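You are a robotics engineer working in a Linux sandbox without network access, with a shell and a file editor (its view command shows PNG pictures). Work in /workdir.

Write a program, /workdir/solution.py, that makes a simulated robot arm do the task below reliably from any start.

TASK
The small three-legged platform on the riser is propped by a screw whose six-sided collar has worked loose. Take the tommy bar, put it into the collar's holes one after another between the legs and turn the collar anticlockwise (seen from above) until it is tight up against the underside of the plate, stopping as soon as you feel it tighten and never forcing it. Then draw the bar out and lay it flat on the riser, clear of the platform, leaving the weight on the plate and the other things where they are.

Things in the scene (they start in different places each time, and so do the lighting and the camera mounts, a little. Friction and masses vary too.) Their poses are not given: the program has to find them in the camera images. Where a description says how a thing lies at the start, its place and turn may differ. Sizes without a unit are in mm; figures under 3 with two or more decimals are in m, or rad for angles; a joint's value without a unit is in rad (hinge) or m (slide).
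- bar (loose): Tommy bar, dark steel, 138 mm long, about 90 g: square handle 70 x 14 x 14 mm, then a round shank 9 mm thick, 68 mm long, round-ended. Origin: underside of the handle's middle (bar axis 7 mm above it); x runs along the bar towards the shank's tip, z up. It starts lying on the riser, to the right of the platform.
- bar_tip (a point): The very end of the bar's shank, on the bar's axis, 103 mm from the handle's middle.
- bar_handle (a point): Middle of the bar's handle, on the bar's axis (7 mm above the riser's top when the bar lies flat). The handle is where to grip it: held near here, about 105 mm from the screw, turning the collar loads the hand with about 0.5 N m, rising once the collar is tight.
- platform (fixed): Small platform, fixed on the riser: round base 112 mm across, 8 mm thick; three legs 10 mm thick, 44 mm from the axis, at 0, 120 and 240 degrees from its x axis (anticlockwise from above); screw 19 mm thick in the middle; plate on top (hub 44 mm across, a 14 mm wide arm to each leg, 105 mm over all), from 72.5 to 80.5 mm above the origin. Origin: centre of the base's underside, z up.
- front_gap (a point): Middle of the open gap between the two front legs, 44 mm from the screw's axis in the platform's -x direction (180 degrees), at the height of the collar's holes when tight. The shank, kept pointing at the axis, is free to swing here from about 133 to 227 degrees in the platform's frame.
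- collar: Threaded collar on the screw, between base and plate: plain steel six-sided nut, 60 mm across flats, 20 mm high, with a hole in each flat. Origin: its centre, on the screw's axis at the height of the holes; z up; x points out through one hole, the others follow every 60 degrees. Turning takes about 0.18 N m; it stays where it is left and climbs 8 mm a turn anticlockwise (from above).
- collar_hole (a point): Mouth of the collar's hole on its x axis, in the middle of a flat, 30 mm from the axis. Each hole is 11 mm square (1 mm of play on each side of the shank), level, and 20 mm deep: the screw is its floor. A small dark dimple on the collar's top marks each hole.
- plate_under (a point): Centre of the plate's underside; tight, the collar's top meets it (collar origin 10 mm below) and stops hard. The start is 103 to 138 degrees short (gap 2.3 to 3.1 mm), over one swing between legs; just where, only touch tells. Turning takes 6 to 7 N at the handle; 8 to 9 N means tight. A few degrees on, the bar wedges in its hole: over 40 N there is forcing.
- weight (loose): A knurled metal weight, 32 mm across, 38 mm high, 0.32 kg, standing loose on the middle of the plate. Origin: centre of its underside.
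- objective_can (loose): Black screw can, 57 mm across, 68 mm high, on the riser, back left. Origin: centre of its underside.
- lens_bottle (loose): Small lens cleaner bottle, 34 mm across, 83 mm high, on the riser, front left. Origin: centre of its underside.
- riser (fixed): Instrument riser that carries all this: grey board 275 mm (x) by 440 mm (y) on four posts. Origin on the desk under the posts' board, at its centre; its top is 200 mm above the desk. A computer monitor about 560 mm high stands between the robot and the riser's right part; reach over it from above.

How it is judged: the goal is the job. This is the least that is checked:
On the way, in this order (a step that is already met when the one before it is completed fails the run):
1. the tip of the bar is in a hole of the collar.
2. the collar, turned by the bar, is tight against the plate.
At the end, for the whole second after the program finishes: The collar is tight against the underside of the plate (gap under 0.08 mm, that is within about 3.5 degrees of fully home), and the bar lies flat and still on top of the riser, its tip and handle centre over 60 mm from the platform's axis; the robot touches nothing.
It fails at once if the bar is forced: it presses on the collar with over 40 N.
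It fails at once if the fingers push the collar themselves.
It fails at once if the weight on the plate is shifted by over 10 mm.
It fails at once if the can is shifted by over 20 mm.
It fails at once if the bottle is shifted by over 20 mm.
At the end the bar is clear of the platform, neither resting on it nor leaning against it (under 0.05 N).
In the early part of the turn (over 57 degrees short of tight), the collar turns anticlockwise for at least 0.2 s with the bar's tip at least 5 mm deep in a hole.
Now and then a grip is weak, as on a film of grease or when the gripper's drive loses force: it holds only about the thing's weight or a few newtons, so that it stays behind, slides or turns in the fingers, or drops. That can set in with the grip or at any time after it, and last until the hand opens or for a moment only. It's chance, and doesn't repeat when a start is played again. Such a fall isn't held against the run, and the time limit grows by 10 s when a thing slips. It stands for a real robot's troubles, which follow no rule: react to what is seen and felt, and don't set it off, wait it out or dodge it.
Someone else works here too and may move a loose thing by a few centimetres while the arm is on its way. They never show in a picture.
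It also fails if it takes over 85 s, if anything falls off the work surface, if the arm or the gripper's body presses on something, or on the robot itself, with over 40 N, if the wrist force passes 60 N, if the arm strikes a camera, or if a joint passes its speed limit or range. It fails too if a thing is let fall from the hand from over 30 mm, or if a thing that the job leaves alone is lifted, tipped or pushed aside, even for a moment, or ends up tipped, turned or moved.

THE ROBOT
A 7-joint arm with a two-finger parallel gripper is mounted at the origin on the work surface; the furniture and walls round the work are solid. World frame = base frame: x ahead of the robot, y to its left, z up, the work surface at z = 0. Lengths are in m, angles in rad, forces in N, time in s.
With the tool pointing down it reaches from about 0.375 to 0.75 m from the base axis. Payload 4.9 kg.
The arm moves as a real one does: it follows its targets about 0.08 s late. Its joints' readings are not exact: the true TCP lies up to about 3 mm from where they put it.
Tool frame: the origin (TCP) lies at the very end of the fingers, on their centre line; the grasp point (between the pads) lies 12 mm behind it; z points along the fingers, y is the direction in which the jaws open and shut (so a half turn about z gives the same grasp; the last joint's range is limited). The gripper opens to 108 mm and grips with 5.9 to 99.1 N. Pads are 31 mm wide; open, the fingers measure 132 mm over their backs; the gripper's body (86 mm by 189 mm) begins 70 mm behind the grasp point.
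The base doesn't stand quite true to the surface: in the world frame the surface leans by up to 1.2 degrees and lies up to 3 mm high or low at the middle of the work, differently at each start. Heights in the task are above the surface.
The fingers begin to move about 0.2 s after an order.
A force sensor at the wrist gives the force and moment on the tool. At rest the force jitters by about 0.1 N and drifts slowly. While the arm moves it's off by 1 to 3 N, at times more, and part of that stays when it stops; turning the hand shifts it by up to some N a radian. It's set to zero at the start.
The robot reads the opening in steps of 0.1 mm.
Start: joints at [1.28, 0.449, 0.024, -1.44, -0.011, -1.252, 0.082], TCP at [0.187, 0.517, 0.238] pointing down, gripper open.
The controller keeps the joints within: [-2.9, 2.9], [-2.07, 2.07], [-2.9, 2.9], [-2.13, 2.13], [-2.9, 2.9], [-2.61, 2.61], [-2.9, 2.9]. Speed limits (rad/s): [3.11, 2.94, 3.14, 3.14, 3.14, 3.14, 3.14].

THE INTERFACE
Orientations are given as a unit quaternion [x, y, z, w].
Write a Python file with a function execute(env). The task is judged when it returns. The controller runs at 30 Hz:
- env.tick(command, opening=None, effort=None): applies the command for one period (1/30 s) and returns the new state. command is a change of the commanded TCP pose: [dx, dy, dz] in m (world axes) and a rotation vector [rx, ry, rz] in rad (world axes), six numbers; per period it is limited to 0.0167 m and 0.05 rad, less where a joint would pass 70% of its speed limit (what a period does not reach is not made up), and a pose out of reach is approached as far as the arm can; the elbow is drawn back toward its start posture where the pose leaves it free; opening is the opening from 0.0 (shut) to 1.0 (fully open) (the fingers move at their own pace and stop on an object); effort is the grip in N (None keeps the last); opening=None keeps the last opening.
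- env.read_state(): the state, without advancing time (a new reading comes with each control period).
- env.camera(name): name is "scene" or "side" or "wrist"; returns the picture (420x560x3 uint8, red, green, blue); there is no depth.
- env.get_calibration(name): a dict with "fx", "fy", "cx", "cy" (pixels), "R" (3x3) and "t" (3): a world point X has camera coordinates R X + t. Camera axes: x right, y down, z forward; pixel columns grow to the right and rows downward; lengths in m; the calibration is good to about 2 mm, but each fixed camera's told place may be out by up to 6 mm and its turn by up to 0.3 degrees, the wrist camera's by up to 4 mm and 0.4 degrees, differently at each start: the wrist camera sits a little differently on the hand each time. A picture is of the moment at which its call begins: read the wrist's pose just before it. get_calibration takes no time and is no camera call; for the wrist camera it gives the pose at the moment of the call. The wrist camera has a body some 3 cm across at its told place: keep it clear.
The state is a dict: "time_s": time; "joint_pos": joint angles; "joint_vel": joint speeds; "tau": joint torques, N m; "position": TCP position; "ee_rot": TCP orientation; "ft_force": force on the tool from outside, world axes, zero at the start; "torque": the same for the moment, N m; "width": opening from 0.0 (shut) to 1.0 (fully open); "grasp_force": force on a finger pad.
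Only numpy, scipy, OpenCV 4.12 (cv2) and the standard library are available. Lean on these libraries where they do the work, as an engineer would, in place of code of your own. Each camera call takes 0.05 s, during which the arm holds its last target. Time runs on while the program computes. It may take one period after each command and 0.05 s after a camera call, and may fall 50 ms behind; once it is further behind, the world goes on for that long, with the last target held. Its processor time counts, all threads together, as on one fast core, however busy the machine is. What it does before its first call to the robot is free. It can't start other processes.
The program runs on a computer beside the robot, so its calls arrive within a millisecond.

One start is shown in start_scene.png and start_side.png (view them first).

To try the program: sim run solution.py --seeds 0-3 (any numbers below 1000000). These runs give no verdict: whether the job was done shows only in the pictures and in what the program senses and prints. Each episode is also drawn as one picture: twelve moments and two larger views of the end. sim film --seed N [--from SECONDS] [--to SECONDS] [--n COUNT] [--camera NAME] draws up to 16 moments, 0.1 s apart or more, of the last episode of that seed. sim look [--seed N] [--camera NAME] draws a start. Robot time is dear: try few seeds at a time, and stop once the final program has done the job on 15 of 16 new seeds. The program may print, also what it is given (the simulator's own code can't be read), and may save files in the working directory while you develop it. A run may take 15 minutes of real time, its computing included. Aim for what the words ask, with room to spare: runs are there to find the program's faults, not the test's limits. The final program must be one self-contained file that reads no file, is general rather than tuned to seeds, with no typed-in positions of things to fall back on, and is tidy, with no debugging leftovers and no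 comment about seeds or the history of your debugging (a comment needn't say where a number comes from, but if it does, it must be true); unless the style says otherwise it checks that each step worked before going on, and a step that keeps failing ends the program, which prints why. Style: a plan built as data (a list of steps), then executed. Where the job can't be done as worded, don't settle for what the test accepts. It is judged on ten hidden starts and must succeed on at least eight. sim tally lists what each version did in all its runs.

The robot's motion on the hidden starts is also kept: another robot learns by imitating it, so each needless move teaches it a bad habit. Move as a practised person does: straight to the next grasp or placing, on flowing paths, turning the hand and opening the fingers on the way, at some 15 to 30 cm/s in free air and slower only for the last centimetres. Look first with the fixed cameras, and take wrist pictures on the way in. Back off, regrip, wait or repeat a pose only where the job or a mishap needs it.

View /workdir/start_scene.png

View /workdir/start_side.png

```bash
cd /workdir; ls -la; sim --help; sim run --help; sim look --help; sim film --help; python3 -V; nproc
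```

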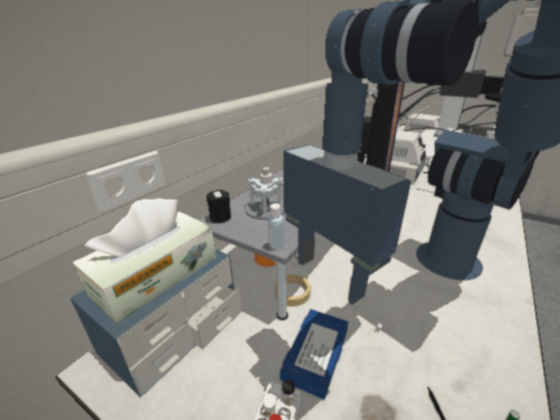

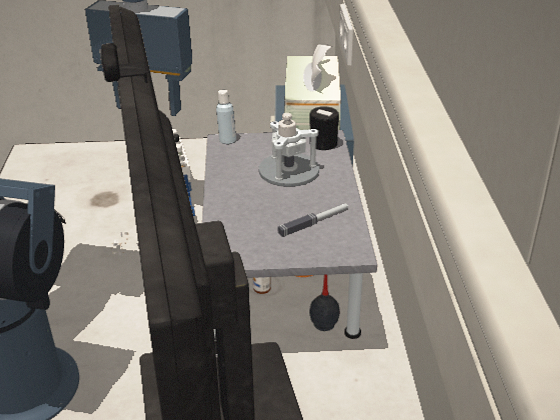

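```text
total 616
drwxr-xr-x  3 agent agent   4096 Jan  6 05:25 .
drwxr-xr-x 23 root  root    4096 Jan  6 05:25 ..
drwxr-xr-x  2 agent agent   4096 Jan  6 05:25 pics
-rw-r--r--  1 agent agent 255699 Jan  1  1970 start_scene.png
-rw-r--r--  1 agent agent 359779 Jan  1  1970 start_side.png
usage: sim [-h] {run,look,film,tally} ...

positional arguments:
  {run,look,film,tally}

options:
  -h, --help            show this help message and exit
usage: sim run [-h] [--seeds SEEDS] [--film] program

positional arguments:
  program

options:
  -h, --help     show this help message and exit
  --seeds SEEDS
  --film
usage: sim look [-h] [--seed SEED] [--camera CAMERA]

options:
  -h, --help       show this help message and exit
  --seed SEED
  --camera CAMERA
usage: sim film [-h] [--seed SEED] [--from START] [--to STOP] [--n N]
                [--camera CAMERA]

options:
  -h, --help       show this help message and exit
  --seed SEED
  --from START
  --to STOP
  --n N
  --camera CAMERA
Python 3.13.15
4
```

```bash
cd /workdir; mkdir -p dev; cat > dev/p0.py <<'E'
import numpy as np, cv2, pickle, time, os
def execute(env):
    s=env.read_state(); print(s)
    d={'s':s}
    for n in ['scene','side','wrist']:
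        c=env.get_calibration(n); im=env.camera(n)
        d[n]=(c,im)
        R=np.array(c['R']);t=np.array(c['t'])
        print(n,c['fx'],c['fy'],c['cx'],c['cy'],'pos',-R.T@t,'\n',R)
    k=0
    while os.path.exists(f'/workdir/dev/s{k}.pkl'):k+=1
    pickle.dump(d,open(f'/workdir/dev/s{k}.pkl','wb'))
    print([a for a in dir(env) if not a.startswith('_')])
E
sim run dev/p0.py --seeds 0; ls pics dev; for s in 1 2 3 4 5 6; do sim look --seed $s --camera side; done; ls pics
```

```text
seed 0: ran (1.45 s)
  peaks (forces smoothed over 0.04 s; joint_speed as a share of its limit): {'wrist_N': 0.02, 'joint_speed': 0.0}
  printed:
    {'time_s': 0.0, 'joint_pos': array([ 1.28019472,  0.44931534,  0.02436231, -1.4402416 , -0.01105282,
           -1.25234277,  0.08161275]), 'joint_vel': array([-1.32441994e-03, -6.60269891e-04, -9.06742439e-04,  2.49861889e-05,
            4.53480145e-04,  2.19935031e-03,  2.50339932e-04]), 'tau': array([-7.82970126e-02, -4.45285899e+01, -2.13739964e+00,  1.63895001e+01,
           -8.51430362e-01, -3.30596779e-02,  8.71237420e-03]), 'position': array([0.18687627, 0.51722671, 0.23842934]), 'ee_rot': array([ 8.18503635e-01,  5.74501341e-01, -9.33042034e-05,  2.26823274e-05]), 'ft_force': array([0., 0., 0.]), 'torque': array([-0.00355448, -0.00229917, -0.0053465 ]), 'grasp_force': 0.0, 'width': 0.9999999999999999}
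    scene 301.8020708076635 301.8020708076635 282.76157317965897 207.18933179464403 pos [0.04305749 0.8596354  0.5769076 ] 
     [[-0.86013478 -0.50930915 -0.02779119]
     [-0.22355628  0.42540031 -0.87695905]
     [ 0.45846564 -0.74809008 -0.47976086]]
    side 746.9749346844727 746.9749346844727 281.8144857775313 201.6528686886591 pos [ 0.3670505  -0.8538      0.89222246] 
     [[ 0.99658858 -0.0797493  -0.02124288]
     [-0.06118478 -0.54120099 -0.83866436]
     [ 0.05538623  0.83710306 -0.54423417]]
    wrist 380.59832300238446 380.59832300238446 277.613058009145 216.59843223343339 pos [0.23360597 0.58244604 0.42810343] 
     [[ 9.40432054e-01 -3.39981687e-01 -6.25187105e-05]
     [-3.28728214e-01 -9.09350426e-01  2.54989342e-01]
     [-8.67485579e-02 -2.39779599e-01 -9.66943862e-01]]
    ['IKError', 'camera', 'get_calibration', 'read_state', 'tick']
1 run
dev:
p0.py
s0.pkl

pics:
picture: /workdir/pics/look_1.png
picture: /workdir/pics/look_2.png
picture: /workdir/pics/look_3.png
picture: /workdir/pics/look_4.png
picture: /workdir/pics/look_5.png
picture: /workdir/pics/look_6.png
look_1.png
look_2.png
look_3.png
look_4.png
look_5.png
look_6.png
```

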